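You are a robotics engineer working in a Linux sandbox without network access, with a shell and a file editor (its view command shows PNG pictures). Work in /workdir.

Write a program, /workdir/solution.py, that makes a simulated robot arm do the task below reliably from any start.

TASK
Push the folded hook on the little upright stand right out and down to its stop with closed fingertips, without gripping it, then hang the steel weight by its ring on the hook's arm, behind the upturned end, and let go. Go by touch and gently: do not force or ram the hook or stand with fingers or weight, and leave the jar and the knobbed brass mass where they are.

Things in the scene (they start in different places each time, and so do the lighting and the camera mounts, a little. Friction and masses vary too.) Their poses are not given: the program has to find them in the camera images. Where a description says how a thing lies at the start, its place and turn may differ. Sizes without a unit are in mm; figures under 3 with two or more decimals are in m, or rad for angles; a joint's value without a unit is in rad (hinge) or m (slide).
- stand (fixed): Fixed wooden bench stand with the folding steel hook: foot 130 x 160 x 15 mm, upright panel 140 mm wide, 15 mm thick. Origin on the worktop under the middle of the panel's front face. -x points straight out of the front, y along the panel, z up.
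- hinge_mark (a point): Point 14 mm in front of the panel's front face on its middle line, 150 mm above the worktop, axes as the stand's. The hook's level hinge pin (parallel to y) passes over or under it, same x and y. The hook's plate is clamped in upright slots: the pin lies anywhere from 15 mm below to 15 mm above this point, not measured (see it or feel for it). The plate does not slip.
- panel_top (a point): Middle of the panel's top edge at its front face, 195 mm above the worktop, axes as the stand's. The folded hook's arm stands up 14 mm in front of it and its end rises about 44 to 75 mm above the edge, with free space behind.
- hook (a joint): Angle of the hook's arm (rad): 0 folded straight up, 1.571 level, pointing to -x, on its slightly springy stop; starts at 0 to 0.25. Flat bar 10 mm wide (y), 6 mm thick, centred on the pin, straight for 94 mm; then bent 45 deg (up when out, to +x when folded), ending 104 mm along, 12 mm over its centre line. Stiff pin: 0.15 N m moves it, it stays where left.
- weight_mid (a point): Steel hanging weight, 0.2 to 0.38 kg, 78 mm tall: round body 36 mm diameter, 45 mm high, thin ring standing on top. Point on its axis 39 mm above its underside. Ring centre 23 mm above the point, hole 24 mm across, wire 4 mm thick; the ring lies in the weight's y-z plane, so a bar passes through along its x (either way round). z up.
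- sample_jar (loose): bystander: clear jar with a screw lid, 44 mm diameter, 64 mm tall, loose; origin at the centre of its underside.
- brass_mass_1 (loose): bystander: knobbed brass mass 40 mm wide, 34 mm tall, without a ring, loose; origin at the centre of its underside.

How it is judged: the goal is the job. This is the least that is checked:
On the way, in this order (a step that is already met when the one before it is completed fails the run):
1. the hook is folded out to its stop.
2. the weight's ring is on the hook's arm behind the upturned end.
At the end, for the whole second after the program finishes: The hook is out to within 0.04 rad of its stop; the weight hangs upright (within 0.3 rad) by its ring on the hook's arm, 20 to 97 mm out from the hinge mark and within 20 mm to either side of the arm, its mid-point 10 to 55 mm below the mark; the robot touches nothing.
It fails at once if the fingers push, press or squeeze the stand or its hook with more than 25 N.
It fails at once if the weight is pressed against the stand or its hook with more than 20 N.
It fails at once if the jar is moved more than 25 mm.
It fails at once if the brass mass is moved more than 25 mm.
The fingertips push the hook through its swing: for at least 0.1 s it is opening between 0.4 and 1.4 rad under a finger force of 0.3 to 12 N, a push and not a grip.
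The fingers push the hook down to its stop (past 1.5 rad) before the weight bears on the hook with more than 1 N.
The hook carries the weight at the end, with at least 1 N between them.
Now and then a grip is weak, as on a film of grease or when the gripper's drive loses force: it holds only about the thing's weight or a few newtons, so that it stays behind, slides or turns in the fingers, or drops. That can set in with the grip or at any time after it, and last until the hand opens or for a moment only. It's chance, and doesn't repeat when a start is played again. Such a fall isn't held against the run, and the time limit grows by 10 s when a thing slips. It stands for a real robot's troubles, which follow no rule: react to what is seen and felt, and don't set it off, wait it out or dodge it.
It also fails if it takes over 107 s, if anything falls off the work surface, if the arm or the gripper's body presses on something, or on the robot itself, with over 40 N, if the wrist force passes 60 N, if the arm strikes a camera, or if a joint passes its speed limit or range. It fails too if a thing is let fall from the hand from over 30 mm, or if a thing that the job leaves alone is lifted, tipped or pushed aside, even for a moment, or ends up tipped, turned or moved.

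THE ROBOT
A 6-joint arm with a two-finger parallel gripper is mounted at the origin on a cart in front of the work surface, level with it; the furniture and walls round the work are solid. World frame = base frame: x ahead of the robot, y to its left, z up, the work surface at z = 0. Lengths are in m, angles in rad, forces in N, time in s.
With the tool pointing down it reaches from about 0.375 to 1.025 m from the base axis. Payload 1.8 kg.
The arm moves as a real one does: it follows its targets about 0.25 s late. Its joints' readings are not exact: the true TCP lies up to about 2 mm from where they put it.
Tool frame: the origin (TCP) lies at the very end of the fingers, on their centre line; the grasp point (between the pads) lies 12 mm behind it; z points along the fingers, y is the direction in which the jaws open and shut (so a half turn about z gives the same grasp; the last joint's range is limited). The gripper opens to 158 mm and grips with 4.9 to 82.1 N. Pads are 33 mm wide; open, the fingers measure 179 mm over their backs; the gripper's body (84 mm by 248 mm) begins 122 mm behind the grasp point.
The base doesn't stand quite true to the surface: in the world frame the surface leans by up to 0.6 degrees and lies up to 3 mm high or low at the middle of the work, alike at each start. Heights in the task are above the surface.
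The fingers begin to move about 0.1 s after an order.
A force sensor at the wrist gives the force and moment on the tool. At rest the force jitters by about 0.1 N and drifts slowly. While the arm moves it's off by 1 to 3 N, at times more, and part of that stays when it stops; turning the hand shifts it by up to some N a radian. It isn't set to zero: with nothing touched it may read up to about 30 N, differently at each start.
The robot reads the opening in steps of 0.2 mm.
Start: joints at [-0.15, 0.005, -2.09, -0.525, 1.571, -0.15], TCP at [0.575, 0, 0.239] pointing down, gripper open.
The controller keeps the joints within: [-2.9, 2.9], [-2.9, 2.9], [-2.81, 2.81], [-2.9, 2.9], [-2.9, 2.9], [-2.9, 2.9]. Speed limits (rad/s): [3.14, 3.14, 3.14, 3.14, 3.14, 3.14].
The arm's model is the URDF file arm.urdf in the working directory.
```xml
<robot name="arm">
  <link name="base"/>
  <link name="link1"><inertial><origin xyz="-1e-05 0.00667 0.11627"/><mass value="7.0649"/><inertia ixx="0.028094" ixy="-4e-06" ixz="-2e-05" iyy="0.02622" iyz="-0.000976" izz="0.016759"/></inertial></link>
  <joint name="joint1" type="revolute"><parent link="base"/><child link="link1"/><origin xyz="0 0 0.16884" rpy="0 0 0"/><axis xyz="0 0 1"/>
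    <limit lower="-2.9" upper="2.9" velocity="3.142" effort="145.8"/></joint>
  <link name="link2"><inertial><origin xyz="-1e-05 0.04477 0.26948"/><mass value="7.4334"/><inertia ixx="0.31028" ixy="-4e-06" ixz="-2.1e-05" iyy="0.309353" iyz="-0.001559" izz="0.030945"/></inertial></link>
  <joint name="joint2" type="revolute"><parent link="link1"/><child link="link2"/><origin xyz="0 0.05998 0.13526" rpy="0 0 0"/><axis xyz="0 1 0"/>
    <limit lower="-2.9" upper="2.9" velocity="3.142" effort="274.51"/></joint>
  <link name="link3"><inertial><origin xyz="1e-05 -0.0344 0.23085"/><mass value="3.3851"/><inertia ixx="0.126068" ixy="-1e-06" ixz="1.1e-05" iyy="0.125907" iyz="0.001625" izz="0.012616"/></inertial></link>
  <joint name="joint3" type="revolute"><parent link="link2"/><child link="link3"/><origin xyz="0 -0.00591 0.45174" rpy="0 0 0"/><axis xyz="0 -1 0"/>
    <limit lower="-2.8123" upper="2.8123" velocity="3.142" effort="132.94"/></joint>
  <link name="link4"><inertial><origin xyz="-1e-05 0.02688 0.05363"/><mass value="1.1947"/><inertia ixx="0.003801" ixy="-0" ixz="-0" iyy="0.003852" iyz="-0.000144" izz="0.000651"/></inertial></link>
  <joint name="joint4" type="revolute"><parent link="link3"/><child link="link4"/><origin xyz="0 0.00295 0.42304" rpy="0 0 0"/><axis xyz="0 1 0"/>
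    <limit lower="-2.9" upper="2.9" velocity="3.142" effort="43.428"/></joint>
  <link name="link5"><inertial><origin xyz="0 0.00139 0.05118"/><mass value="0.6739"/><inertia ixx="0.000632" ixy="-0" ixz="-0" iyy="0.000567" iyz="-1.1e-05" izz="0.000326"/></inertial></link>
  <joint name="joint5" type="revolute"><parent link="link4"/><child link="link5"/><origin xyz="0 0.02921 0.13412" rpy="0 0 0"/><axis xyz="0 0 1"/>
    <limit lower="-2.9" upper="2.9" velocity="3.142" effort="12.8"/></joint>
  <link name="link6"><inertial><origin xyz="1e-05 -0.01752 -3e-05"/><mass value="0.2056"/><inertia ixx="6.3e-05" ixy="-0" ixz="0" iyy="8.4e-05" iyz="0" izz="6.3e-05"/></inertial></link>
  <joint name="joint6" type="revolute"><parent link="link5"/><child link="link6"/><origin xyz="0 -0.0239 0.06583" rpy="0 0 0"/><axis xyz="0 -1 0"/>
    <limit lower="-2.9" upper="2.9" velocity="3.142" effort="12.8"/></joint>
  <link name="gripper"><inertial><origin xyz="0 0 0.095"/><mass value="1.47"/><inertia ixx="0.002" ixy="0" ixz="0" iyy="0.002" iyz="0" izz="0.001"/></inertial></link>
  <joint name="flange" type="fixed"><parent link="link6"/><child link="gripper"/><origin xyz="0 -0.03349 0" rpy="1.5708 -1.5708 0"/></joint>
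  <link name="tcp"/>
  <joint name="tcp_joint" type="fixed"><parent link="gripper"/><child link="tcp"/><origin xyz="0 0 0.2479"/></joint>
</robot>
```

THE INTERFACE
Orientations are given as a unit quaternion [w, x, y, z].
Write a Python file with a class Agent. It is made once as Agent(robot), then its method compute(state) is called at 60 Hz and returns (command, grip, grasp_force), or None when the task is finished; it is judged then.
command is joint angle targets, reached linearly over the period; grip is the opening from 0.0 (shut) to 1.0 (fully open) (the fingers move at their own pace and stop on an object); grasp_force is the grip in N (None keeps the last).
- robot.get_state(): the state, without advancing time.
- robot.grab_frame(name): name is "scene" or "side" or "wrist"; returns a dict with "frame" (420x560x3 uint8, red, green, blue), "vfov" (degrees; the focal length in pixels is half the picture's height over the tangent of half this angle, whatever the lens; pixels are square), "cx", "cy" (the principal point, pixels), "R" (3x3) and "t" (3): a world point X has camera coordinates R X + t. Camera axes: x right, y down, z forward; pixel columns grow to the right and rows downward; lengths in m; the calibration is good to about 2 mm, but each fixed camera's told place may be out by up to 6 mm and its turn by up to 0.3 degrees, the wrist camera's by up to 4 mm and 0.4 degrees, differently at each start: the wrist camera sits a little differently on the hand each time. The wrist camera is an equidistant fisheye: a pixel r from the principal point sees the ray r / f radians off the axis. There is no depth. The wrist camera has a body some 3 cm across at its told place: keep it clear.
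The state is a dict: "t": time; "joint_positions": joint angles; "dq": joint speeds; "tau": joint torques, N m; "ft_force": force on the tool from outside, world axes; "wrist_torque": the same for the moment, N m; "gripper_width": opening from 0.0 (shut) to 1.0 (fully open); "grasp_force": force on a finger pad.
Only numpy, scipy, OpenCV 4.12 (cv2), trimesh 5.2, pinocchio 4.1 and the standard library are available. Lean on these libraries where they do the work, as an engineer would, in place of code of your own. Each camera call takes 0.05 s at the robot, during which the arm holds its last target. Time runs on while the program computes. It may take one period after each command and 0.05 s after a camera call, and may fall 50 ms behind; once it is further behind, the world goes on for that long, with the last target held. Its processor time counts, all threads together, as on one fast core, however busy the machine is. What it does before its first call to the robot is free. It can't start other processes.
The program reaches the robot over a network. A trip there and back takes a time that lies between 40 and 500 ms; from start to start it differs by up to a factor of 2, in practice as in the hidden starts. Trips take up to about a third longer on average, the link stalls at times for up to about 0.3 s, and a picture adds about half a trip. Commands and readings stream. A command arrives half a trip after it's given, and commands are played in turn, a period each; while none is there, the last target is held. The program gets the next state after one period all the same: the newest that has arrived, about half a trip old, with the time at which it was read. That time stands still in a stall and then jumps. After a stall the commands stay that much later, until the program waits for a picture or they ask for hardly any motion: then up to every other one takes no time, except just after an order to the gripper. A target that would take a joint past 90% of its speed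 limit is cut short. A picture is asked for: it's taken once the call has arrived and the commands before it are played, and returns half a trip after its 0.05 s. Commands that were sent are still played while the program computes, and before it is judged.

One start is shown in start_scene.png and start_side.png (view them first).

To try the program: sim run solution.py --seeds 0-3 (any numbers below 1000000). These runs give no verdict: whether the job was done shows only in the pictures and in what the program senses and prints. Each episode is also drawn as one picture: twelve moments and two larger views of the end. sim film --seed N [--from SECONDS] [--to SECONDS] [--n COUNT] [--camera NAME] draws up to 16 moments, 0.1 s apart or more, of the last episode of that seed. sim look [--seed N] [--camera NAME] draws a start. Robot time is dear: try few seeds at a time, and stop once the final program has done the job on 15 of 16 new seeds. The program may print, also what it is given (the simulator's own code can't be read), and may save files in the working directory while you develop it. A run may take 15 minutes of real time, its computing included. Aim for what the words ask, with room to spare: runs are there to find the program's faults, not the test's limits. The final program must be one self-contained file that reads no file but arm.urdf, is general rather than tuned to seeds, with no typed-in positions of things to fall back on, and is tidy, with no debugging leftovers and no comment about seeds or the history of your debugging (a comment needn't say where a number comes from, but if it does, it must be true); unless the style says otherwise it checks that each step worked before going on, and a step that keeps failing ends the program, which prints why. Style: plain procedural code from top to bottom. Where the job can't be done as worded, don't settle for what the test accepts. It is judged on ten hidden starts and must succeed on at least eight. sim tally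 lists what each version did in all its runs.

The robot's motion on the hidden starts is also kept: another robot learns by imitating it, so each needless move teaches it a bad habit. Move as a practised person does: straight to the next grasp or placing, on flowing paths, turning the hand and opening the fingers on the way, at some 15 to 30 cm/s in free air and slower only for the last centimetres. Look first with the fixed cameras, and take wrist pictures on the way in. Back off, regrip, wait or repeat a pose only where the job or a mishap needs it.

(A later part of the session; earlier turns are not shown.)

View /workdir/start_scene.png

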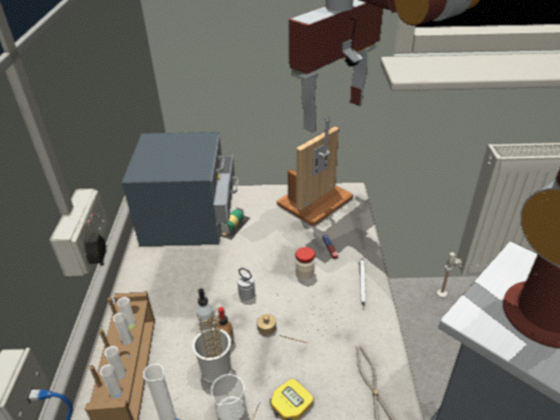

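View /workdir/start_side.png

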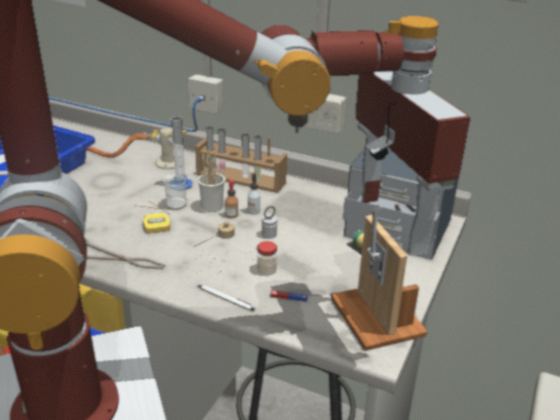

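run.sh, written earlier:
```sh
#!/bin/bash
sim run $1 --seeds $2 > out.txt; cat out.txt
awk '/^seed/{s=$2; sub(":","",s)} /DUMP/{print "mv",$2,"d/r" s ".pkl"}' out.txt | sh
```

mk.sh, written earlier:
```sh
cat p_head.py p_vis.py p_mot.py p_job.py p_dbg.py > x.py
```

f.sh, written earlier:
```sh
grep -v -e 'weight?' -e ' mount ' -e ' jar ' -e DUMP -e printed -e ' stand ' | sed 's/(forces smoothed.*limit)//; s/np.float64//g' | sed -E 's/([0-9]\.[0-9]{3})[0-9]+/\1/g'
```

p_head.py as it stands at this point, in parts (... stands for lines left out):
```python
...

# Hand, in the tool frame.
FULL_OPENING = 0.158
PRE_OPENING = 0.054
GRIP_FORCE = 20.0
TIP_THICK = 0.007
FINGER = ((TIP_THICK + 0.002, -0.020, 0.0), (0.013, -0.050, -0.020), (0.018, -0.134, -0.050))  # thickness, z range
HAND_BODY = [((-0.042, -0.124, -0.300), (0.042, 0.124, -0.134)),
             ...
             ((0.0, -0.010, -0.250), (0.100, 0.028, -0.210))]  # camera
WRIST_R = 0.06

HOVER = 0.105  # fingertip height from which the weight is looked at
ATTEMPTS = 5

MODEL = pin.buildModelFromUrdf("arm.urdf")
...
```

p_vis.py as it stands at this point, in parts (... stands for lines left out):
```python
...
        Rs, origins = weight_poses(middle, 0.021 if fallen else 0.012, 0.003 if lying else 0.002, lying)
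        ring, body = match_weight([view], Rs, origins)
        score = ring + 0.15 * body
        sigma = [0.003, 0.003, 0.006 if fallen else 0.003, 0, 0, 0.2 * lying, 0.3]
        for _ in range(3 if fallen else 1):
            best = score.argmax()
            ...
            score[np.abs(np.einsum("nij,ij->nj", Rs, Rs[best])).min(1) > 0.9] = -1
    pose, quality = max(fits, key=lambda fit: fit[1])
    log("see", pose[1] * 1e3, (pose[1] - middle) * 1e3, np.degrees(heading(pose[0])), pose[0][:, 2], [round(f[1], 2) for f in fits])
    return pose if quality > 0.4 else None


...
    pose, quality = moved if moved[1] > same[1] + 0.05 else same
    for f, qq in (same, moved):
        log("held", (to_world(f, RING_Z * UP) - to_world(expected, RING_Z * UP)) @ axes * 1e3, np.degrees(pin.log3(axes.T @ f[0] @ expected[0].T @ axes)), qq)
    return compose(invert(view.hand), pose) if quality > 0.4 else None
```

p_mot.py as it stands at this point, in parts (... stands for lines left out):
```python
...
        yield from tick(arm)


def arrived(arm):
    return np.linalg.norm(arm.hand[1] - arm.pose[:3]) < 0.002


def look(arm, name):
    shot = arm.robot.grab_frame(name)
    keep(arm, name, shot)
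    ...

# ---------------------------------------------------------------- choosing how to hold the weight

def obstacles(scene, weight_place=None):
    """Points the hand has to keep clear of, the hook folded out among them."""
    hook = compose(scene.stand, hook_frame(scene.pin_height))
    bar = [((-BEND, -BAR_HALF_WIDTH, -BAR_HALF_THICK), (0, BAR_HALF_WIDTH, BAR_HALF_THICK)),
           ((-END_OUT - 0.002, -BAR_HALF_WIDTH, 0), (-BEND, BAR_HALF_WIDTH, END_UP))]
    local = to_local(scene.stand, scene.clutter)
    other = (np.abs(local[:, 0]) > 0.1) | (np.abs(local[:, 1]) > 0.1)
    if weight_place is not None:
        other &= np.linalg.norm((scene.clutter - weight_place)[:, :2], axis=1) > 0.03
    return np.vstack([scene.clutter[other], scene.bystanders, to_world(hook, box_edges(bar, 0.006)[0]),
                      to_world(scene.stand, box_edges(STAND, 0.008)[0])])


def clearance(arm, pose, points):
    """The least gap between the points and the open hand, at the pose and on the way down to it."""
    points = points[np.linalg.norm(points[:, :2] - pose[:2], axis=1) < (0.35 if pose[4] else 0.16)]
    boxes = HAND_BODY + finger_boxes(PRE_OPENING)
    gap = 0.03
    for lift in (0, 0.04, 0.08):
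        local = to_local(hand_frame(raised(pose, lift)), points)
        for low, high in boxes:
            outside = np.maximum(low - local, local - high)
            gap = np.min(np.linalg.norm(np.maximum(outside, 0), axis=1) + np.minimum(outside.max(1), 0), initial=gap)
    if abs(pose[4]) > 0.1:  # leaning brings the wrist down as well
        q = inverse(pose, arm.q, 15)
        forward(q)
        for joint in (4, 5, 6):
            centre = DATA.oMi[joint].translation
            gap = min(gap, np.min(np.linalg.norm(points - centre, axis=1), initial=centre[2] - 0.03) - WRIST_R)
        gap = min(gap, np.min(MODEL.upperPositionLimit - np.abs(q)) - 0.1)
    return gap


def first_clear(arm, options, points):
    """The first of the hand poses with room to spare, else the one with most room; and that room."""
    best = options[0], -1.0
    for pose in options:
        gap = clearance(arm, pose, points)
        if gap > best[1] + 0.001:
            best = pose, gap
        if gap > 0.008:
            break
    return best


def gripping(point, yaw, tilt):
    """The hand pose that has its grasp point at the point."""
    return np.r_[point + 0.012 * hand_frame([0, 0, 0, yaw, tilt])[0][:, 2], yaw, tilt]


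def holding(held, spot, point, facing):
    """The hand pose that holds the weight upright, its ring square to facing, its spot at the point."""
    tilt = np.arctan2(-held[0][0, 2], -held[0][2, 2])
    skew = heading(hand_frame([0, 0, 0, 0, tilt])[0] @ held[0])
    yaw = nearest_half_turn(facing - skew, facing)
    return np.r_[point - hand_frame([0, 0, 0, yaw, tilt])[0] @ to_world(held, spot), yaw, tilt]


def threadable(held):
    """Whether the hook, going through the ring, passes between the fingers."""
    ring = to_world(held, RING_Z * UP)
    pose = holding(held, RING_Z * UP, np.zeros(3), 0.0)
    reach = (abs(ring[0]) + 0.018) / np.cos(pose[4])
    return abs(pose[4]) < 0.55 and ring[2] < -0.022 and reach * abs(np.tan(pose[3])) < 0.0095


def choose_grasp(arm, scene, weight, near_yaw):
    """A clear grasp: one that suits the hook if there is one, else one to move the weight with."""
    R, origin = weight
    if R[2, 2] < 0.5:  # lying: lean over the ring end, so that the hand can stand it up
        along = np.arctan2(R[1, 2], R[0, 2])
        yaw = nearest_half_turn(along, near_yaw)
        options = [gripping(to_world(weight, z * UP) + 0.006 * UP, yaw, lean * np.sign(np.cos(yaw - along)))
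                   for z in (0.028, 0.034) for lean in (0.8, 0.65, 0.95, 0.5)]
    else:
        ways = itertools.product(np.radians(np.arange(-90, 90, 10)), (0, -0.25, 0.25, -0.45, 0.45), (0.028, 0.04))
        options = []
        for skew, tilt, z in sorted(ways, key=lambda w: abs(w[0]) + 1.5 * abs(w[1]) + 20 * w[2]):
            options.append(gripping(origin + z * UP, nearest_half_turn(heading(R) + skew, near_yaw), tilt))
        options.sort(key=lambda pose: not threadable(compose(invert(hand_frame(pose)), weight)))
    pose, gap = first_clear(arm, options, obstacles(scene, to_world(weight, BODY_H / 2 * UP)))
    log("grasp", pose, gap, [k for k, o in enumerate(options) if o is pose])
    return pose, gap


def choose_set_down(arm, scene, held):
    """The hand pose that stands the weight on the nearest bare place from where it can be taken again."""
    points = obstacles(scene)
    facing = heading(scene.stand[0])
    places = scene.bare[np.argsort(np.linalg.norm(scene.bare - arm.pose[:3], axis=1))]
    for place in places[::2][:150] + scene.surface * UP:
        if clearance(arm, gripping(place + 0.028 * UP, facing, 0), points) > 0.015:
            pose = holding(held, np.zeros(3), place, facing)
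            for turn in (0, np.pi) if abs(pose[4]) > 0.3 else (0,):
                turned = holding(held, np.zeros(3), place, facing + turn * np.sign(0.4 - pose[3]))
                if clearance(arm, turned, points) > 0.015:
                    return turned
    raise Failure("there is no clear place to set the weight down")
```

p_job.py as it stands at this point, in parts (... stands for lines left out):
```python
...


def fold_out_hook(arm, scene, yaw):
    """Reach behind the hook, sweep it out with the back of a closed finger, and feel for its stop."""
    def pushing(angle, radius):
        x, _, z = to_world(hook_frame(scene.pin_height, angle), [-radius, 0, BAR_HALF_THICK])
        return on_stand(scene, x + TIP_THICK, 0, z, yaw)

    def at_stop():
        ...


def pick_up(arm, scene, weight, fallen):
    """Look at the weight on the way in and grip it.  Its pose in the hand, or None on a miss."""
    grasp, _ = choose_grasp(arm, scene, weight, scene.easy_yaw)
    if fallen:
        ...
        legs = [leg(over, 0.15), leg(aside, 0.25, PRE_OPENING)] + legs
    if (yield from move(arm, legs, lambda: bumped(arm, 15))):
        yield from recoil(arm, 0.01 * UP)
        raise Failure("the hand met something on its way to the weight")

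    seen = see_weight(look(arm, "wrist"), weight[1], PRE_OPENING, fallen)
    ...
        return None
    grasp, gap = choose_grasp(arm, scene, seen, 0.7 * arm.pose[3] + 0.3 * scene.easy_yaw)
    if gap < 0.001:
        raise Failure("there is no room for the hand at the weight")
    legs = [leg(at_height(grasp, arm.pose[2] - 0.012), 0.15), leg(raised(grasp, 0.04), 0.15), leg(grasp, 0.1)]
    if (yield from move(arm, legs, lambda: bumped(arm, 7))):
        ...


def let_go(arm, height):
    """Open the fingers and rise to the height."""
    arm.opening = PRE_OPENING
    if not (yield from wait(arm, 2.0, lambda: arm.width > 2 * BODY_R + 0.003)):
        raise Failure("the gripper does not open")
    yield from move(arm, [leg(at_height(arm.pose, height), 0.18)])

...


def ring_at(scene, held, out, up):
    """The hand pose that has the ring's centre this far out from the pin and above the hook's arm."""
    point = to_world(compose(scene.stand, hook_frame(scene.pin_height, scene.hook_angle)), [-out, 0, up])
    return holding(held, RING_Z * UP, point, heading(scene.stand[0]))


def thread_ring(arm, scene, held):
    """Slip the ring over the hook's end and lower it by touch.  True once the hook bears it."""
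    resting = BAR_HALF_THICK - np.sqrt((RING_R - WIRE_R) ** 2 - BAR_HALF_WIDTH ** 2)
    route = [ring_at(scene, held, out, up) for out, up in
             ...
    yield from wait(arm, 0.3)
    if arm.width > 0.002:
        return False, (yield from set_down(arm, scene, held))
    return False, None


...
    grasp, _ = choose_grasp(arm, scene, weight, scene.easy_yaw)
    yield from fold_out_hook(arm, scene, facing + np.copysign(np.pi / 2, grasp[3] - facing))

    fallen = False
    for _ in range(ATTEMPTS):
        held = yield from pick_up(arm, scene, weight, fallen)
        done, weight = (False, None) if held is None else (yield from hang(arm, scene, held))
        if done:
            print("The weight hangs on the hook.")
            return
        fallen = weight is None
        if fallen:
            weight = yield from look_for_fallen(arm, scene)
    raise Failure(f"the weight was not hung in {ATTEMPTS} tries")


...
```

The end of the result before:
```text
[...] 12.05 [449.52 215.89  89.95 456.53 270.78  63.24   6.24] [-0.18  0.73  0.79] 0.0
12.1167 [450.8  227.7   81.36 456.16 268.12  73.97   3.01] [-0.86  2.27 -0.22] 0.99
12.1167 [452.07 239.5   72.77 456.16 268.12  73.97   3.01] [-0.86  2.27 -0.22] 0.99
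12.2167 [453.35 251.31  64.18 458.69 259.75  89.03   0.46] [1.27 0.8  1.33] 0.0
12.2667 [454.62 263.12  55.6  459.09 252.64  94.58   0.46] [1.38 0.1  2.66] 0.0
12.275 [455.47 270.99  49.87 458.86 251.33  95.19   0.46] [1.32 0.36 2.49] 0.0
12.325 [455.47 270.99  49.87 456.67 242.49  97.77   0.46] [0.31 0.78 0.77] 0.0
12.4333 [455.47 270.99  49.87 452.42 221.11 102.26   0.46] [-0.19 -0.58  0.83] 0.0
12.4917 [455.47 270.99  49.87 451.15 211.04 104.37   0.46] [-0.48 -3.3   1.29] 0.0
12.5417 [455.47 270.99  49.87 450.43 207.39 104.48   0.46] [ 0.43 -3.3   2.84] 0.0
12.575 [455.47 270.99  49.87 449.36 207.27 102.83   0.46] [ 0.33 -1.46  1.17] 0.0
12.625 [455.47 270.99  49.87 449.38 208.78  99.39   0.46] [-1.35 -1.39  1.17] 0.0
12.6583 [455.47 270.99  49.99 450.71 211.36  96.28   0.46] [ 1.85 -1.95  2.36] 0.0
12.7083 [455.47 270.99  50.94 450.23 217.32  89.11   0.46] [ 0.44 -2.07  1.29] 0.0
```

```bash
cd /workdir; python3 - <<'E'
h=open('p_head.py').read()
h=h.replace("PRE_OPENING = 0.054\n","PRE_OPENING = 0.054\nGRIP_OPENING = 0.026  # wider than the hook, so that fingers that lose the weight cannot clamp it\n")
h=h.replace("HOVER = 0.105","GRASP_Z = 0.032  # height of the grasp point on the weight\nHOVER = 0.105")
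open('p_head.py','w').write(h)

v=open('p_vis.py').read()
v=v.replace("0.006 if fallen else 0.003, 0, 0","0.006 if fallen else 0.0015, 0, 0")
open('p_vis.py','w').write(v)

m=open('p_mot.py').read()
a=m.index("def obstacles(")
m=m[:a]+'''def obstacles(scene, weight_place=None):
    """Points the hand has to keep clear of, the hook folded out among them."""
    hook = compose(scene.stand, hook_frame(scene.pin_height))
    bar = [((-BEND, -BAR_HALF_WIDTH, -BAR_HALF_THICK), (0, BAR_HALF_WIDTH, BAR_HALF_THICK)),
           ((-END_OUT - 0.002, -BAR_HALF_WIDTH, 0), (-BEND, BAR_HALF_WIDTH, END_UP))]
    clutter = scene.clutter[np.abs(to_local(scene.stand, scene.clutter)[:, :2]).max(1) > 0.1]
    if weight_place is not None:
        clutter = without_weight(clutter, weight_place)
    return np.vstack([clutter, scene.bystanders, to_world(hook, box_edges(bar, 0.006)[0]),
                      to_world(scene.stand, box_edges(STAND, 0.008)[0])])


def without_weight(clutter, place):
    """Leave out the weight, and the low phantoms that two views make round it."""
    distance = np.linalg.norm((clutter - place)[:, :2], axis=1)
    return clutter[(distance > 0.065) | ((distance > 0.032) & (clutter[:, 2] > 0.06))]


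def clearance(arm, pose, points):
    """The least gap between the points and the open hand, at the pose and on the way down to it."""
    points = points[np.abs(points[:, :2] - pose[:2]).max(1) < (0.35 if abs(pose[4]) > 0.1 else 0.16)]
    gap = 0.02
    for lift in (0, 0.04, 0.08):
        local = to_local(hand_frame(raised(pose, lift)), points)
        local = local[(np.abs(local[:, 0]) < 0.11) & (np.abs(local[:, 1]) < 0.144) & (local[:, 2] < 0.02)]
        for low, high in HAND_BODY + finger_boxes(PRE_OPENING):
            outside = np.maximum(low - local, local - high)
            gap = np.min(np.linalg.norm(np.maximum(outside, 0), axis=1), initial=gap)
        if gap == 0:
            return gap
    if abs(pose[4]) > 0.1:  # leaning brings the wrist down as well
        q = inverse(pose, arm.q, 15)
        forward(q)
        for joint in (4, 5, 6):
            centre = DATA.oMi[joint].translation
            gap = min(gap, np.min(np.linalg.norm(points - centre, axis=1), initial=centre[2] - 0.03) - WRIST_R)
        gap = min(gap, np.min(MODEL.upperPositionLimit - np.abs(q)) - 0.1)
    return gap


def gripping(point, yaw, tilt):
    """The hand pose that has its grasp point at the point."""
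    return np.r_[point + 0.012 * hand_frame([0, 0, 0, yaw, tilt])[0][:, 2], yaw, tilt]


def tilt_and_skew(held):
    """The hand's tilt that holds the weight upright, and the ring's turn from the hand's heading."""
    tilt = np.arctan2(-held[0][0, 2], -held[0][2, 2])
    return tilt, nearest_half_turn(heading(hand_frame([0, 0, 0, 0, tilt])[0] @ held[0]), 0)


def holding(held, height, point, yaw):
    """The hand pose that holds the weight upright with its axis, at this height, on the point."""
    pose = np.r_[0, 0, 0, yaw, tilt_and_skew(held)[0]]
    pose[:3] = point - hand_frame(pose)[0] @ to_world(held, height * UP)
    return pose


def threadable(held):
    """Whether the hook, going through the ring, passes between the fingers."""
    ring = to_world(held, RING_Z * UP)
    tilt, skew = tilt_and_skew(held)
    reach = (abs(ring[0]) + 0.018) / np.cos(tilt)
    return abs(tilt) < 0.55 and ring[2] < -0.024 and reach * abs(np.tan(skew)) < 0.0095


def choose_grasp(arm, scene, weight, near_yaw):
    """(pose, gap) of a clear grasp: one that suits the hook, else one to move the weight with."""
    R, origin = weight
    if R[2, 2] < 0.5:  # lying: lean over the ring end, so that the hand can stand it up
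        along = np.arctan2(R[1, 2], R[0, 2])
        yaw = nearest_half_turn(along, near_yaw)
        options = [gripping(to_world(weight, z * UP) + 0.006 * UP, yaw, lean * np.sign(np.cos(yaw - along)))
                   for lean in (0.8, 0.65, 0.95, 0.5) for z in (0.028, 0.036)]
    else:
        ways = itertools.product(np.radians(np.arange(-90, 90, 10)), (0, -0.25, 0.25, -0.45, 0.45), (GRASP_Z, 0.04))
        options = [gripping(origin + z * UP, nearest_half_turn(heading(R) + skew, near_yaw), tilt)
                   for skew, tilt, z in sorted(ways, key=lambda w: abs(w[0]) + 1.5 * abs(w[1]) + 30 * w[2])]
        options.sort(key=lambda pose: not threadable(compose(invert(hand_frame(pose)), weight)))
    points = obstacles(scene, to_world(weight, BODY_H / 2 * UP))
    best = options[0], -1.0
    for pose in options:
        gap = clearance(arm, pose, points)
        if gap > best[1] + 0.001:
            best = pose, gap
        if best[1] > 0.006:
            break
    log("grasp", *best, [k for k, o in enumerate(options) if o is best[0]])
    return best


def choose_set_down(arm, scene, held):
    """The hand pose that stands the weight on the nearest bare place from where it can be hung."""
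    points = obstacles(scene)
    places = scene.bare[np.argsort(np.linalg.norm(scene.bare - arm.pose[:3], axis=1))]
    for place in places[::4][:80] + scene.surface * UP:
        if np.linalg.norm((points - place)[:, :2], axis=1).min() < 0.055:
            continue
        for yaw in arm.pose[3] + np.array([0, -0.8, 0.8, -1.6, 1.6, -2.4, 2.4]):
            pose = holding(held, 0, place, yaw)
            regrasp = gripping(place + GRASP_Z * UP, yaw + tilt_and_skew(held)[1], 0)
            if abs(yaw - scene.easy_yaw) < 2.2 and all(clearance(arm, p, points) > 0.015 for p in (regrasp, pose)):
                return pose
    raise Failure("there is no clear place to set the weight down")


'''
m=m.replace('''def arrived(arm):
    return np.linalg.norm(arm.hand[1] - arm.pose[:3]) < 0.002


''','')
open('p_mot.py','w').write(m)
E
cat > p_job.py <<'E'
# ---------------------------------------------------------------- folding out the hook

def on_stand(scene, x, y, z, yaw, tilt=0.0):
    return np.r_[to_world(scene.stand, [x, y, z]), yaw, tilt]


def fold_out_hook(arm, scene, yaw):
    """Reach behind the hook, sweep it out with the back of a closed finger, and feel for its stop.

    Returns how much higher the stop was than it looked, or None if it was not felt.
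    """
    def pushing(angle, radius):
        x, _, z = to_world(hook_frame(scene.pin_height, angle), [-radius, 0, BAR_HALF_THICK])
        return on_stand(scene, x + TIP_THICK, 0, z, yaw)

    def at_stop():
        rise = change(arm)
        return arm.hand[1][2] < level + 0.009 and (rise[2] > 5 or (rise[2] > 1 and rise[3] > 0.4))

    level = pushing(np.pi / 2, 0.078)[2]
    over = on_stand(scene, 0.028, 0, scene.pin_height + END_OUT + 0.027, yaw)
    clear = at_height(arm.pose, over[2])
    legs = [leg(clear, 0.18), leg(0.8 * clear + 0.2 * over, 0.2), leg(over, 0.2, 0.0),
            leg(on_stand(scene, 0.024, 0, scene.pin_height + 0.084, yaw), 0.16)]
    legs += [leg(pushing(a, 0.082 - 0.008 * a), 0.08) for a in np.linspace(0, np.pi / 2 - 0.22, 12)]
    legs += [leg(pushing(np.pi / 2 - 0.09, 0.069), 0.035)]
    felt = False
    if not (yield from move(arm, legs, lambda: bumped(arm))) and np.max(arm.feel[-45:], axis=0)[3] > 0.2:
        # Stroking outward while pressing lets the arm give; straight down, friction wedges it.
        felt = yield from creep(arm, scene.stand[0] @ [-0.006, 0, -0.0042], level - 0.006, at_stop)
    touch = arm.hand[1][2]
    log("stop", felt, (touch - level) * 1e3, change(arm))
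    yield from recoil(arm, 0.006 * UP)
    return touch - level if felt else None


def correct_heights(arm, scene, error):
    """What was felt overrules what was seen: raise the stand, the worktop and the camera by the error."""
    scene.stand = scene.stand[0], scene.stand[1] + error * UP
    scene.surface += error
    told, (R, eye) = arm.mount
    arm.mount = told, (R, eye * (1 - error / eye[2]))


# ---------------------------------------------------------------- taking and putting down the weight

def in_grip(arm):
    return abs(arm.width - 2 * BODY_R) < 0.002


def empty(arm):
    return arm.width < GRIP_OPENING + 0.0015


def beside_hook(scene, pose, toward):
    """The pose moved to the side of the hook on which the other pose lies."""
    x, _, z = to_local(scene.stand, pose[:3])
    return on_stand(scene, x, np.clip(to_local(scene.stand, toward[:3])[1], -0.06, 0.06), z, *pose[3:])


def lift_legs(arm, scene):
    """Legs that raise the weight over the bystanders, first drawing it out if it is under the hook."""
    low = raised(arm.pose, 0.012)
    legs = [leg(low, 0.08)]
    x, y, z = to_local(scene.stand, low[:3])
    if x > -0.15 and abs(y) < 0.035:
        low = on_stand(scene, -0.16, y, z, *low[3:])
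        legs.append(leg(low, 0.1))
    return legs + [leg(at_height(low, max(low[2], scene.surface + HOVER)), 0.2)]


def go_above(arm, scene, grasp):
    """Go to the lowest pose above the grasp at which the hand can turn freely, opening on the way."""
    points = obstacles(scene)
    near = points[np.linalg.norm(points[:, :2] - grasp[:2], axis=1) < 0.055 + 0.1 * abs(grasp[4])]
    hover = at_height(grasp, max(scene.surface + HOVER, np.max(near[:, 2], initial=0) + 0.02))
    over_hook = scene.stand[1][2] + scene.pin_height + END_UP + 0.022
    legs = [leg(hover, 0.25, PRE_OPENING)]
    x, y, _ = to_local(scene.stand, arm.pose[:3])
    if x > -0.16 and abs(y) < 0.06:
        over = at_height(arm.pose, max(arm.pose[2], over_hook, hover[2]))
        aside = beside_hook(scene, over, hover)
        aside[3:] += 0.25 * (hover - aside)[3:]
        legs = [leg(over, 0.15), leg(aside, 0.25, PRE_OPENING)] + legs
    elif hover[2] > arm.pose[2] + 0.02:
        legs = [leg(at_height(arm.pose, hover[2]), 0.2, PRE_OPENING)] + legs
    if (yield from move(arm, legs, lambda: bumped(arm, 15))):
        yield from recoil(arm, 0.01 * UP)
        raise Failure("the hand met something on its way to the weight")


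def pick_up(arm, scene, weight, fallen):
    """Look at the weight on the way in and grip it.  Its pose in the hand, or None on a miss."""
    if fallen:
        grasp = gripping(weight[1], nearest_half_turn(arm.pose[3], scene.easy_yaw), 0)
    else:
        grasp, _ = choose_grasp(arm, scene, weight, scene.easy_yaw)
    yield from go_above(arm, scene, grasp)
    hover = arm.pose[2]

    seen = see_weight(look(arm, "wrist"), np.r_[weight[1][:2], scene.surface], PRE_OPENING, fallen)
    if seen is None:
        scene.rejected.append(weight[1])
        return None
    grasp, gap = choose_grasp(arm, scene, seen, 0.7 * arm.pose[3] + 0.3 * scene.easy_yaw)
    if gap < 0.001:
        raise Failure("there is no room for the hand at the weight")
    legs = [leg(at_height(grasp, hover - 0.012), 0.15), leg(raised(grasp, 0.035), 0.15), leg(grasp, 0.1)]
    if (yield from move(arm, legs, lambda: bumped(arm, 8))):
        yield from recoil(arm, 0.005 * UP)
    else:
        yield from wait(arm, 0.1)
        arm.opening = GRIP_OPENING
        yield from wait(arm, 1.5, lambda: arm.feel[-1][3] > 0.8 * GRIP_FORCE)
        log("gripped", arm.width, arm.feel[-1][3], (arm.hand[1] - grasp[:3]) * 1e3)
        if in_grip(arm):
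            return compose(invert(arm.hand), seen)
    yield from let_go(arm, hover)
    return None


def let_go(arm, height):
    """Open the fingers and rise to the height."""
    arm.opening = PRE_OPENING
    if not (yield from wait(arm, 2.0, lambda: arm.width > 2 * BODY_R + 0.003)):
        raise Failure("the gripper does not open")
    yield from move(arm, [leg(at_height(arm.pose, height), 0.18)])


def lower_and_let_go(arm, scene, pose, legs, slide):
    """Follow the legs, then lower the weight by touch; it may hang lower in the fingers by the slide."""
    tips_down = scene.surface + 0.005 + 0.012 * abs(pose[4])
    legs = legs + [leg(raised(pose, slide + 0.025), 0.12), leg(raised(pose, slide + 0.005), 0.05)]
    if not (yield from move(arm, legs, lambda: change(arm)[2] > 7)):
        yield from creep(arm, -0.006 * UP, max(pose[2] - 0.012, tips_down),
                         lambda: change(arm)[2] > 2.5 and arm.hand[1][2] < pose[2] + slide + 0.008)
    log("landed", (arm.hand[1][2] - pose[2]) * 1e3)
    arm.opening = PRE_OPENING
    yield from recoil(arm, 0.002 * UP)
    yield from let_go(arm, scene.surface + HOVER)


def set_down(arm, scene, held, slide=0.0):
    """Stand the weight on a bare place and let go.  Its pose there."""
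    pose = choose_set_down(arm, scene, held)
    log("set down", pose)
    legs = lift_legs(arm, scene) if arm.pose[2] < 0.06 else [leg(at_height(arm.pose, max(arm.pose[2], HOVER + slide)), 0.1)]
    legs += [leg(at_height(pose, legs[-1][0][2]), 0.2)]
    yield from lower_and_let_go(arm, scene, pose, legs, slide)
    return compose(hand_frame(pose), held)


def look_for_fallen(arm, scene):
    """Lift the hand out of the way and search all three views."""
    yield from move(arm, [leg(np.r_[arm.pose[:2], max(arm.pose[2], 0.22), arm.pose[3], 0], 0.2, PRE_OPENING)])
    views = [look(arm, name) for name in ("scene", "side", "wrist")]
    for view, first in zip(views, scene.fixed):
        view.centre = first.centre
    return find_weight(views, scene.surface, scene.rejected)


# ---------------------------------------------------------------- hanging the weight

def ring_at(scene, held, out, up):
    """The hand pose that has the ring's centre this far out from the pin and above the hook's arm."""
    point = to_world(compose(scene.stand, hook_frame(scene.pin_height, scene.hook_angle)), [-out, 0, up])
    return holding(held, RING_Z, point, heading(scene.stand[0]) - tilt_and_skew(held)[1])


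def ring_place(scene, weight):
    """How far out from the pin the weight's ring is, or None if the hook does not run through it."""
    x, y, z = to_local(compose(scene.stand, hook_frame(scene.pin_height)), to_world(weight, RING_Z * UP))
    log("ring at", np.array([x, y, z]) * 1e3)
    return -x if 0.02 < -x < END_OUT - 0.003 and np.hypot(y, z - max(-x - BEND, 0)) < RING_R else None


def carry_to_hook(arm, scene, held):
    """Bring the weight before the hook's end.  Ends as "there", "weak", "left behind" or "lost"."""
    start = arm.pose
    legs = lift_legs(arm, scene)
    lifted = legs[-1][0]
    aside = beside_hook(scene, ring_at(scene, held, END_OUT + 0.045, END_UP), lifted)
    aside[2] = max(aside[2], lifted[2])
    aside[3:] += 0.15 * (lifted - aside)[3:]
    legs += [leg(aside, 0.22), leg(ring_at(scene, held, END_OUT + 0.036, END_UP - 0.002), 0.15)]

    def weak_at_lift_off():
        return arm.feel[-1][3] < 0.7 * GRIP_FORCE and np.linalg.norm((arm.pose - start)[:2]) < 0.003

    if not (yield from move(arm, legs, lambda: weak_at_lift_off() or not in_grip(arm) or bumped(arm, 15))):
        return "there"
    log("trouble", arm.width, arm.feel[-1][3], change(arm), arm.hand[1], arm.pose)
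    if bumped(arm, 15):
        yield from recoil(arm, 0.005 * UP)
        raise Failure("the weight met something on its way to the hook")
    if in_grip(arm):
        return "weak"
    return "left behind" if arm.hand[1][2] < start[2] + 0.05 else "lost"


def thread_ring(arm, scene, held):
    """Slip the ring over the hook's end and lower it by touch.  True once the hook bears it."""
    resting = BAR_HALF_THICK - np.sqrt((RING_R - WIRE_R) ** 2 - BAR_HALF_WIDTH ** 2)
    route = [ring_at(scene, held, out, up) for out, up in
             ((END_OUT + 0.012, END_UP - 0.003), (END_OUT, END_UP - 0.004), (BEND - 0.003, 0), (0.08, 0),
              (HANG_OUT, resting + 0.0035))]
    seated = ring_at(scene, held, HANG_OUT, resting)[2]
    start = arm.pose

    def snagged():
        return bumped(arm, 5) or not in_grip(arm)

    def borne():
        return change(arm)[2] > 2 and arm.hand[1][2] < seated + 0.007 and in_grip(arm)

    if not (yield from move(arm, [leg(*item) for item in zip(route, (0.08, 0.04, 0.035, 0.05, 0.035))], snagged)):
        yield from creep(arm, -0.004 * UP, seated - 0.007, lambda: borne() or snagged())
        log("thread", borne(), (arm.hand[1][2] - seated) * 1e3, change(arm), to_local(scene.stand, arm.hand[1]))
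        if borne():
            arm.opening = PRE_OPENING
            yield from recoil(arm, 0.002 * UP)
            return True

    # The touch was not as it should be: see where the ring is.
    log("snag", change(arm), arm.width, to_local(scene.stand, arm.hand[1]))
    yield from recoil(arm, scene.stand[0] @ [-0.002, 0, 0])
    if empty(arm):
        return False
    view = look(arm, "wrist")
    now = see_held(view, held)
    out = None if now is None else ring_place(scene, compose(view.hand, now))
    if out is not None:
        inward = arm.pose + np.r_[scene.stand[0] @ [max(out - 0.08, 0), 0, 0], 0, 0]
        yield from move(arm, [leg(inward, 0.02)], lambda: bumped(arm, 7))
        yield from wait(arm, 0.3)
        return True
    x, y, z = to_local(scene.stand, arm.pose[:3])
    back = on_stand(scene, to_local(scene.stand, start[:3])[0], y, z, *arm.pose[3:])
    yield from move(arm, [leg(back, 0.04), leg(start, 0.05)])
    return False


def hangs(view, scene):
    """Whether the wrist view shows the weight hanging on the hook's arm, behind the bend."""
    hook = compose(scene.stand, hook_frame(scene.pin_height))
    turns = [scene.stand[0] @ rot(x=roll, y=pitch, z=yaw) for roll in (-0.1, 0, 0.1)
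             for pitch in (-0.15, 0, 0.15) for yaw in np.arange(-0.6, 0.61, 0.2)]
    rings = to_world(hook, [[-out, 0, -0.008] for out in np.arange(0.03, BEND, 0.002)])
    poses = [(R, ring - RING_Z * R[:, 2]) for R in turns for ring in rings]
    ring, body = match_weight([view], *map(np.array, zip(*poses)))
    pose, quality = fit_weight(view, poses[(ring + 0.15 * body).argmax()], scene.stand[0],
                               [0.003, 0.002, 0.002, 0.05, 0.1, 0, 0.2], PRE_OPENING)
    log("hangs", quality, pose[0][:, 2], np.degrees(heading(scene.stand[0].T @ pose[0])))
    return quality > GOOD_FIT and (ring_place(scene, pose) or BEND) < BEND


def put_on_hook(arm, scene, held):
    """Look at ring and hook, thread the ring, let go and check.  (hanging, the weight in the hand)."""
    for _ in range(3):
        view = look(arm, "wrist")
        now = see_held(view, held)
        if now is None:
            break
        slip = np.linalg.norm(to_world(now, RING_Z * UP) - to_world(held, RING_Z * UP))
        held = now
        if not threadable(held):
            break
        if slip > 0.004:  # go on only when the next look shows that it has stopped
            continue
        scene.stand, scene.hook_angle = refit_hook(view, scene.stand, scene.pin_height, scene.hook_angle,
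                                                   0.1 if scene.hook_knocked else 1e-5)
        if (yield from thread_ring(arm, scene, held)):
            yield from let_go(arm, scene.stand[1][2] + scene.pin_height + END_UP + 0.025)
            scene.hook_angle = np.pi / 2
            return any(hangs(look(arm, "wrist"), scene) for _ in range(2)), None
        scene.hook_knocked = True
    return False, held


def take_and_hang(arm, scene, weight, fallen):
    """One try.  (hanging, the weight's pose if it is known, whether it may have fallen over)."""
    held = yield from pick_up(arm, scene, weight, fallen)
    if held is None:
        return False, None, True
    if not threadable(held):
        return False, (yield from set_down(arm, scene, held)), True

    grasp = arm.pose
    weight = compose(hand_frame(grasp), held)
    outcome = yield from carry_to_hook(arm, scene, held)
    if outcome == "weak":
        yield from wait(arm, 0.5)
        if in_grip(arm):
            yield from lower_and_let_go(arm, scene, grasp, [], 0.0)
            return False, weight, True
    if outcome == "there":
        hanging, held = yield from put_on_hook(arm, scene, held)
        if held is None:
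            return hanging, None, True
    yield from wait(arm, 0.4)
    if not empty(arm):
        return False, (yield from set_down(arm, scene, held, 0.008 if in_grip(arm) else 0.04)), True
    return False, weight if outcome in ("weak", "left behind") else None, True


def job(robot, state):
    hand = forward(state["joint_positions"])
    arm = SimpleNamespace(robot=robot, q=np.array(state["joint_positions"]), time=state["t"], hand=hand, feel=[],
                          pose=np.r_[hand[1], heading(hand[0]), 0], opening=FULL_OPENING, mount=None)
    scene = SimpleNamespace(hook_angle=np.pi / 2, hook_knocked=False, rejected=[])

    scene.fixed = [look(arm, "scene"), look(arm, "side")]
    wrist = look(arm, "wrist")
    arm.mount = calibrate_mount(wrist, hand)
    scene.stand, scene.pin_height = find_stand(scene.fixed, remount(wrist, *arm.mount))
    scene.surface = scene.stand[1][2]
    weight = find_weight(scene.fixed, scene.surface, scene.rejected)
    clutter, scene.bystanders, scene.bare = survey(scene.fixed)
    scene.clutter = without_weight(clutter, weight[1])

    # For the push, turn the hand toward the side that the grasp will need.
    facing = heading(scene.stand[0])
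    scene.easy_yaw = (facing + np.arctan2(weight[1][1], weight[1][0])) / 2
    grasp, _ = choose_grasp(arm, scene, weight, scene.easy_yaw)
    for _ in range(2):
        error = yield from fold_out_hook(arm, scene, facing + np.copysign(np.pi / 2, grasp[3] - facing))
        if error is not None:
            break
    else:
        raise Failure("the hook could not be pushed to its stop")
    correct_heights(arm, scene, error)

    fallen = False
    for _ in range(ATTEMPTS):
        hanging, weight, fallen = yield from take_and_hang(arm, scene, weight, fallen)
        if hanging:
            print("The weight hangs on the hook.")
            return
        if weight is None:
            weight = yield from look_for_fallen(arm, scene)
    raise Failure(f"the weight was not hung in {ATTEMPTS} tries")


class Agent:
    def __init__(self, robot):
        self.robot = robot
        self.steps = None

    def compute(self, state):
        try:
            if self.steps is None:
                self.steps = job(self.robot, state)
                return next(self.steps)
            return self.steps.send(state)
        except StopIteration:
            return None
        except Failure as why:
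            print("Stopped:", why)
            return None
E
python3 - <<'E'
import os; os.chdir('/workdir')
j=open('p_job.py').read()
# any try after the first allows for a fallen weight
j=j.replace('''    """One try.  (hanging, the weight's pose if it is known, whether it may have fallen over)."""''','''    """One try.  Whether the weight hangs, and if not, where it should be (None if that is unknown)."""''')
j=j.replace("return False, None, True","return False, None").replace("held)), True","held))").replace("return False, weight, True","return False, weight").replace("return hanging, None, True","return hanging, None").replace("else 0.04)), True","else 0.04))").replace('else None, True','else None')
j=j.replace('''    fallen = False
    for _ in range(ATTEMPTS):
        hanging, weight, fallen = yield from take_and_hang(arm, scene, weight, fallen)''','''    for attempt in range(ATTEMPTS):
        hanging, weight = yield from take_and_hang(arm, scene, weight, fallen=attempt > 0)''')
open('p_job.py','w').write(j)
h=open('p_head.py').read()
h=h.replace("ATTEMPTS = 5","HANG_OUT = 0.068  # where the ring is put down, from the pin\nGOOD_FIT = 0.45  # share of the weight's outline that must lie on edges\nATTEMPTS = 5")
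open('p_head.py','w').write(h)
v=open('p_vis.py').read()
v=v.replace("pose if quality > 0.4 else","pose if quality > GOOD_FIT else").replace("pose) if quality > 0.4 else","pose) if quality > GOOD_FIT else")
open('p_vis.py','w').write(v)
E
cat > t13.py <<'E'
exec(open('lib.py').read())
ims=[]
for i in range(8):
    o=load(i); V=[make_view(o[n],n=='wrist') for n in('scene','side','wrist')]
    stand,pz=find_stand(V[:2],V[2]); cl,by,bare=survey(V[:2]); im=o['scene']['frame'].copy()
    for u in project(V[0],bare): cv2.circle(im,tuple(np.int32(u)),1,(0,255,0),-1)
    ims.append(im)
cv2.imwrite('v.png',np.vstack([np.hstack(ims[:4]),np.hstack(ims[4:])])[...,::-1])
E
python3 t13.py; sh mk.sh; ./run.sh x.py 2,9,12-15 | sh f.sh
```

View /workdir/v.png

```text
seed 2: ran (20.06 s, 0.35 s of it while the program computed)
  peaks : {'wrist_N': 8.07, 'joint_speed': 0.54}
    0.00 grasp [ 0.494  0.292  0.018 -0.349  0.   ] 0.007 [2]
    6.96 stop True 0.913 [0.829 0.213 1.08  0.455]
    6.99 grasp [ 0.494  0.292  0.018 -0.349  0.   ] 0.007 [2]
    8.46 see [490.11  293.927  -1.647] [-3.89   1.927 -0.683] 143.133 [ 0. -0.  1.] [(0.92)]
    8.46 grasp [ 0.49   0.294  0.018 -0.643  0.   ] 0.006 [0]
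    10.62 gripped 0.035 20.030 [0.5   0.152 1.591]
    12.60 held [0.307 0.687 0.081] [-0.111  0.168 -0.127] 0.959
    12.60 held [ 0.171  0.7   -0.252] [-0.107  0.105 -0.148] 0.954
    12.60 hook [ 0.367 -0.187 -0.039  1.521] 1.570 0.858
    16.93 thread True -0.624 [-0.591 -0.108  3.485  0.001] [-0.08   0.     0.103]
    18.21 hangs 0.910 [ 0.007 -0.004  1.   ] -0.230
    18.21 ring at [-66.284   0.54   -8.388]
    The weight hangs on the hook.
seed 9: ran (20.82 s, 0.38 s of it while the program computed)
  peaks : {'wrist_N': 7.98, 'joint_speed': 0.48}
    0.00 grasp [0.46  0.274 0.018 0.698 0.   ] 0.02 [0]
    7.09 stop True 1.320 [-0.304  0.156  1.179  0.623]
    7.12 grasp [0.46  0.274 0.018 0.698 0.   ] 0.02 [0]
    8.67 see [460.522 273.045  -1.508] [ 0.522 -0.955 -0.677] 29.832 [ 0. -0.  1.] [(0.97)]
    8.67 grasp [0.461 0.273 0.018 0.521 0.   ] 0.02 [0]
    10.99 gripped 0.035 20.060 [0.291 0.681 1.215]
    13.12 held [-0.399  0.444  0.903] [ 0.088 -0.197 -0.314] 0.789
    13.12 held [-0.556  0.454  0.532] [ 0.078 -0.249 -0.301] 0.784
    13.12 hook [ 1.18  -0.953 -0.034 -2.638] 1.570 0.788
    17.52 thread True 0.549 [0.032 0.653 2.044 0.   ] [-0.079 -0.     0.106]
    18.86 hangs 0.928 [ 0.007 -0.022  1.   ] -0.408
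    18.86 ring at [-65.825   0.616  -7.55 ]
    The weight hangs on the hook.
seed 12: ran (19.07 s, 0.38 s of it while the program computed)
  peaks : {'wrist_N': 8.19, 'joint_speed': 0.57}
    0.00 grasp [ 0.378  0.228  0.017 -0.349  0.   ] 0.02 [0]
    6.65 stop True 1.725 [ 0.562 -0.825  1.118  0.605]
    6.71 grasp [ 0.378  0.228  0.017 -0.349  0.   ] 0.02 [0]
    8.13 see [376.526 229.53   -2.278] [-1.474  1.53  -0.698] 160.690 [ 0. -0.  1.] [(0.97)]
    8.13 grasp [ 0.377  0.23   0.018 -0.337  0.   ] 0.02 [0]
    10.21 gripped 0.035 20.036 [ 0.874 -0.086  1.269]
    11.74 held [0.876 0.324 1.364] [0.06  0.318 0.339] 0.954
    11.74 held [1.412 0.273 2.643] [0.069 0.626 0.345] 0.944
    11.74 hook [ 1.421 -0.594 -0.031 -1.751] 1.570 0.821
    15.99 thread True -0.612 [-0.469 -0.684  2.122  0.   ] [-0.08  -0.     0.095]
    17.19 hangs 0.893 [0.011 0.009 1.   ] 0.404
    17.19 ring at [-66.376  -0.026  -8.057]
    The weight hangs on the hook.
seed 13: ran (21.48 s, 0.36 s of it while the program computed)
  peaks : {'wrist_N': 8.07, 'joint_speed': 0.44}
    0.00 grasp [0.4   0.308 0.02  1.571 0.   ] 0.02 [0]
    7.62 stop True -0.693 [ 0.964 -0.447  1.2    0.526]
    7.64 grasp [0.4   0.308 0.02  1.571 0.   ] 0.02 [0]
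    9.15 see [398.45  308.539  -1.156] [-1.55   0.539 -0.393] 85.419 [ 0. -0.  1.] [(0.88)]
    9.15 grasp [0.398 0.309 0.019 1.491 0.   ] 0.02 [0]
    11.32 gripped 0.035 20.119 [0.396 0.266 0.965]
    13.44 held [-0.848 -0.277 -0.33 ] [ 0.019 -0.45   0.267] 0.933
    13.44 held [-1.545 -0.233 -1.969] [ 0.008 -0.832  0.279] 0.916
    13.44 hook [-0.593  0.495 -0.078 -2.609] 1.570 0.796
    18.20 thread True -1.294 [-0.521 -0.327  2.895  0.004] [-0.08   0.     0.086]
    19.53 hangs 0.875 [0.011 0.001 1.   ] 0.186
    19.53 ring at [-66.077  -0.096  -8.627]
    The weight hangs on the hook.
seed 14: ran (20.68 s, 0.28 s of it while the program computed)
  peaks : {'wrist_N': 7.55, 'joint_speed': 0.47}
    0.00 grasp [0.464 0.372 0.017 0.873 0.   ] 0.012 [0]
    6.67 stop True 2.764 [0.03  1.078 1.389 0.664]
    6.73 grasp [0.464 0.372 0.017 0.873 0.   ] 0.012 [0]
    8.60 see [462.544 366.366  -0.21 ] [-1.456 -5.634 -0.265] 70.534 [ 0. -0.  1.] [(0.92)]
    8.60 grasp [0.463 0.366 0.02  1.231 0.   ] 0.008 [0]
    10.87 gripped 0.035 20.194 [0.74  0.617 1.548]
    13.38 held [-1.031 -0.549  0.854] [ 0.239 -0.633 -0.123] 0.851
    13.38 held [-1.72  -0.466 -0.772] [ 0.229 -0.952  0.077] 0.834
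    13.38 hook [ 1.142 -1.68  -0.042 -0.435] 1.570 0.825
    17.51 thread True 1.603 [-0.757  0.853  2.135  0.002] [-0.079 -0.     0.104]
    18.77 hangs 0.893 [ 0.007 -0.023  1.   ] 0.167
    18.77 ring at [-65.762   0.494  -8.173]
    The weight hangs on the hook.
seed 15: ran (21.42 s, 0.33 s of it while the program computed)
  peaks : {'wrist_N': 8.94, 'joint_speed': 0.44}
    0.00 grasp [0.372 0.434 0.016 0.873 0.   ] 0.02 [0]
    6.83 stop True 2.881 [ 0.608 -0.415  1.15   0.685]
    6.86 grasp [0.372 0.434 0.016 0.873 0.   ] 0.02 [0]
    8.75 see [369.873 436.163  -1.286] [-2.127  2.163 -0.235] 51.826 [0. 0. 1.] [(0.68)]
    8.75 grasp [0.37  0.436 0.019 0.905 0.   ] 0.02 [0]
    11.32 gripped 0.035 20.120 [ 1.107 -0.13   1.154]
    13.69 held [-0.819 -0.868  1.388] [ 0.23  -0.314  1.072] 0.954
    13.69 held [-0.584 -0.899  1.958] [ 0.23  -0.215  1.077] 0.954
    13.69 hook [ 2.824 -1.434 -0.057  3.342] 1.570 0.470
    18.12 thread True 0.304 [0.233 0.9   2.162 0.   ] [-0.079  0.001  0.101]
    19.46 hangs 0.915 [-0.003 -0.032  0.999] 0.075
    19.46 ring at [-66.464   1.486  -7.215]
    The weight hangs on the hook.
seed 2 drawn, picture: /workdir/pics/film_35_2.png
seed 9 drawn, picture: /workdir/pics/film_35_9.png
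seed 12 drawn, picture: /workdir/pics/film_35_12.png
seed 13 drawn, picture: /workdir/pics/film_35_13.png
seed 14 drawn, picture: /workdir/pics/film_35_14.png
seed 15 drawn, picture: /workdir/pics/film_35_15.png
6 run
```

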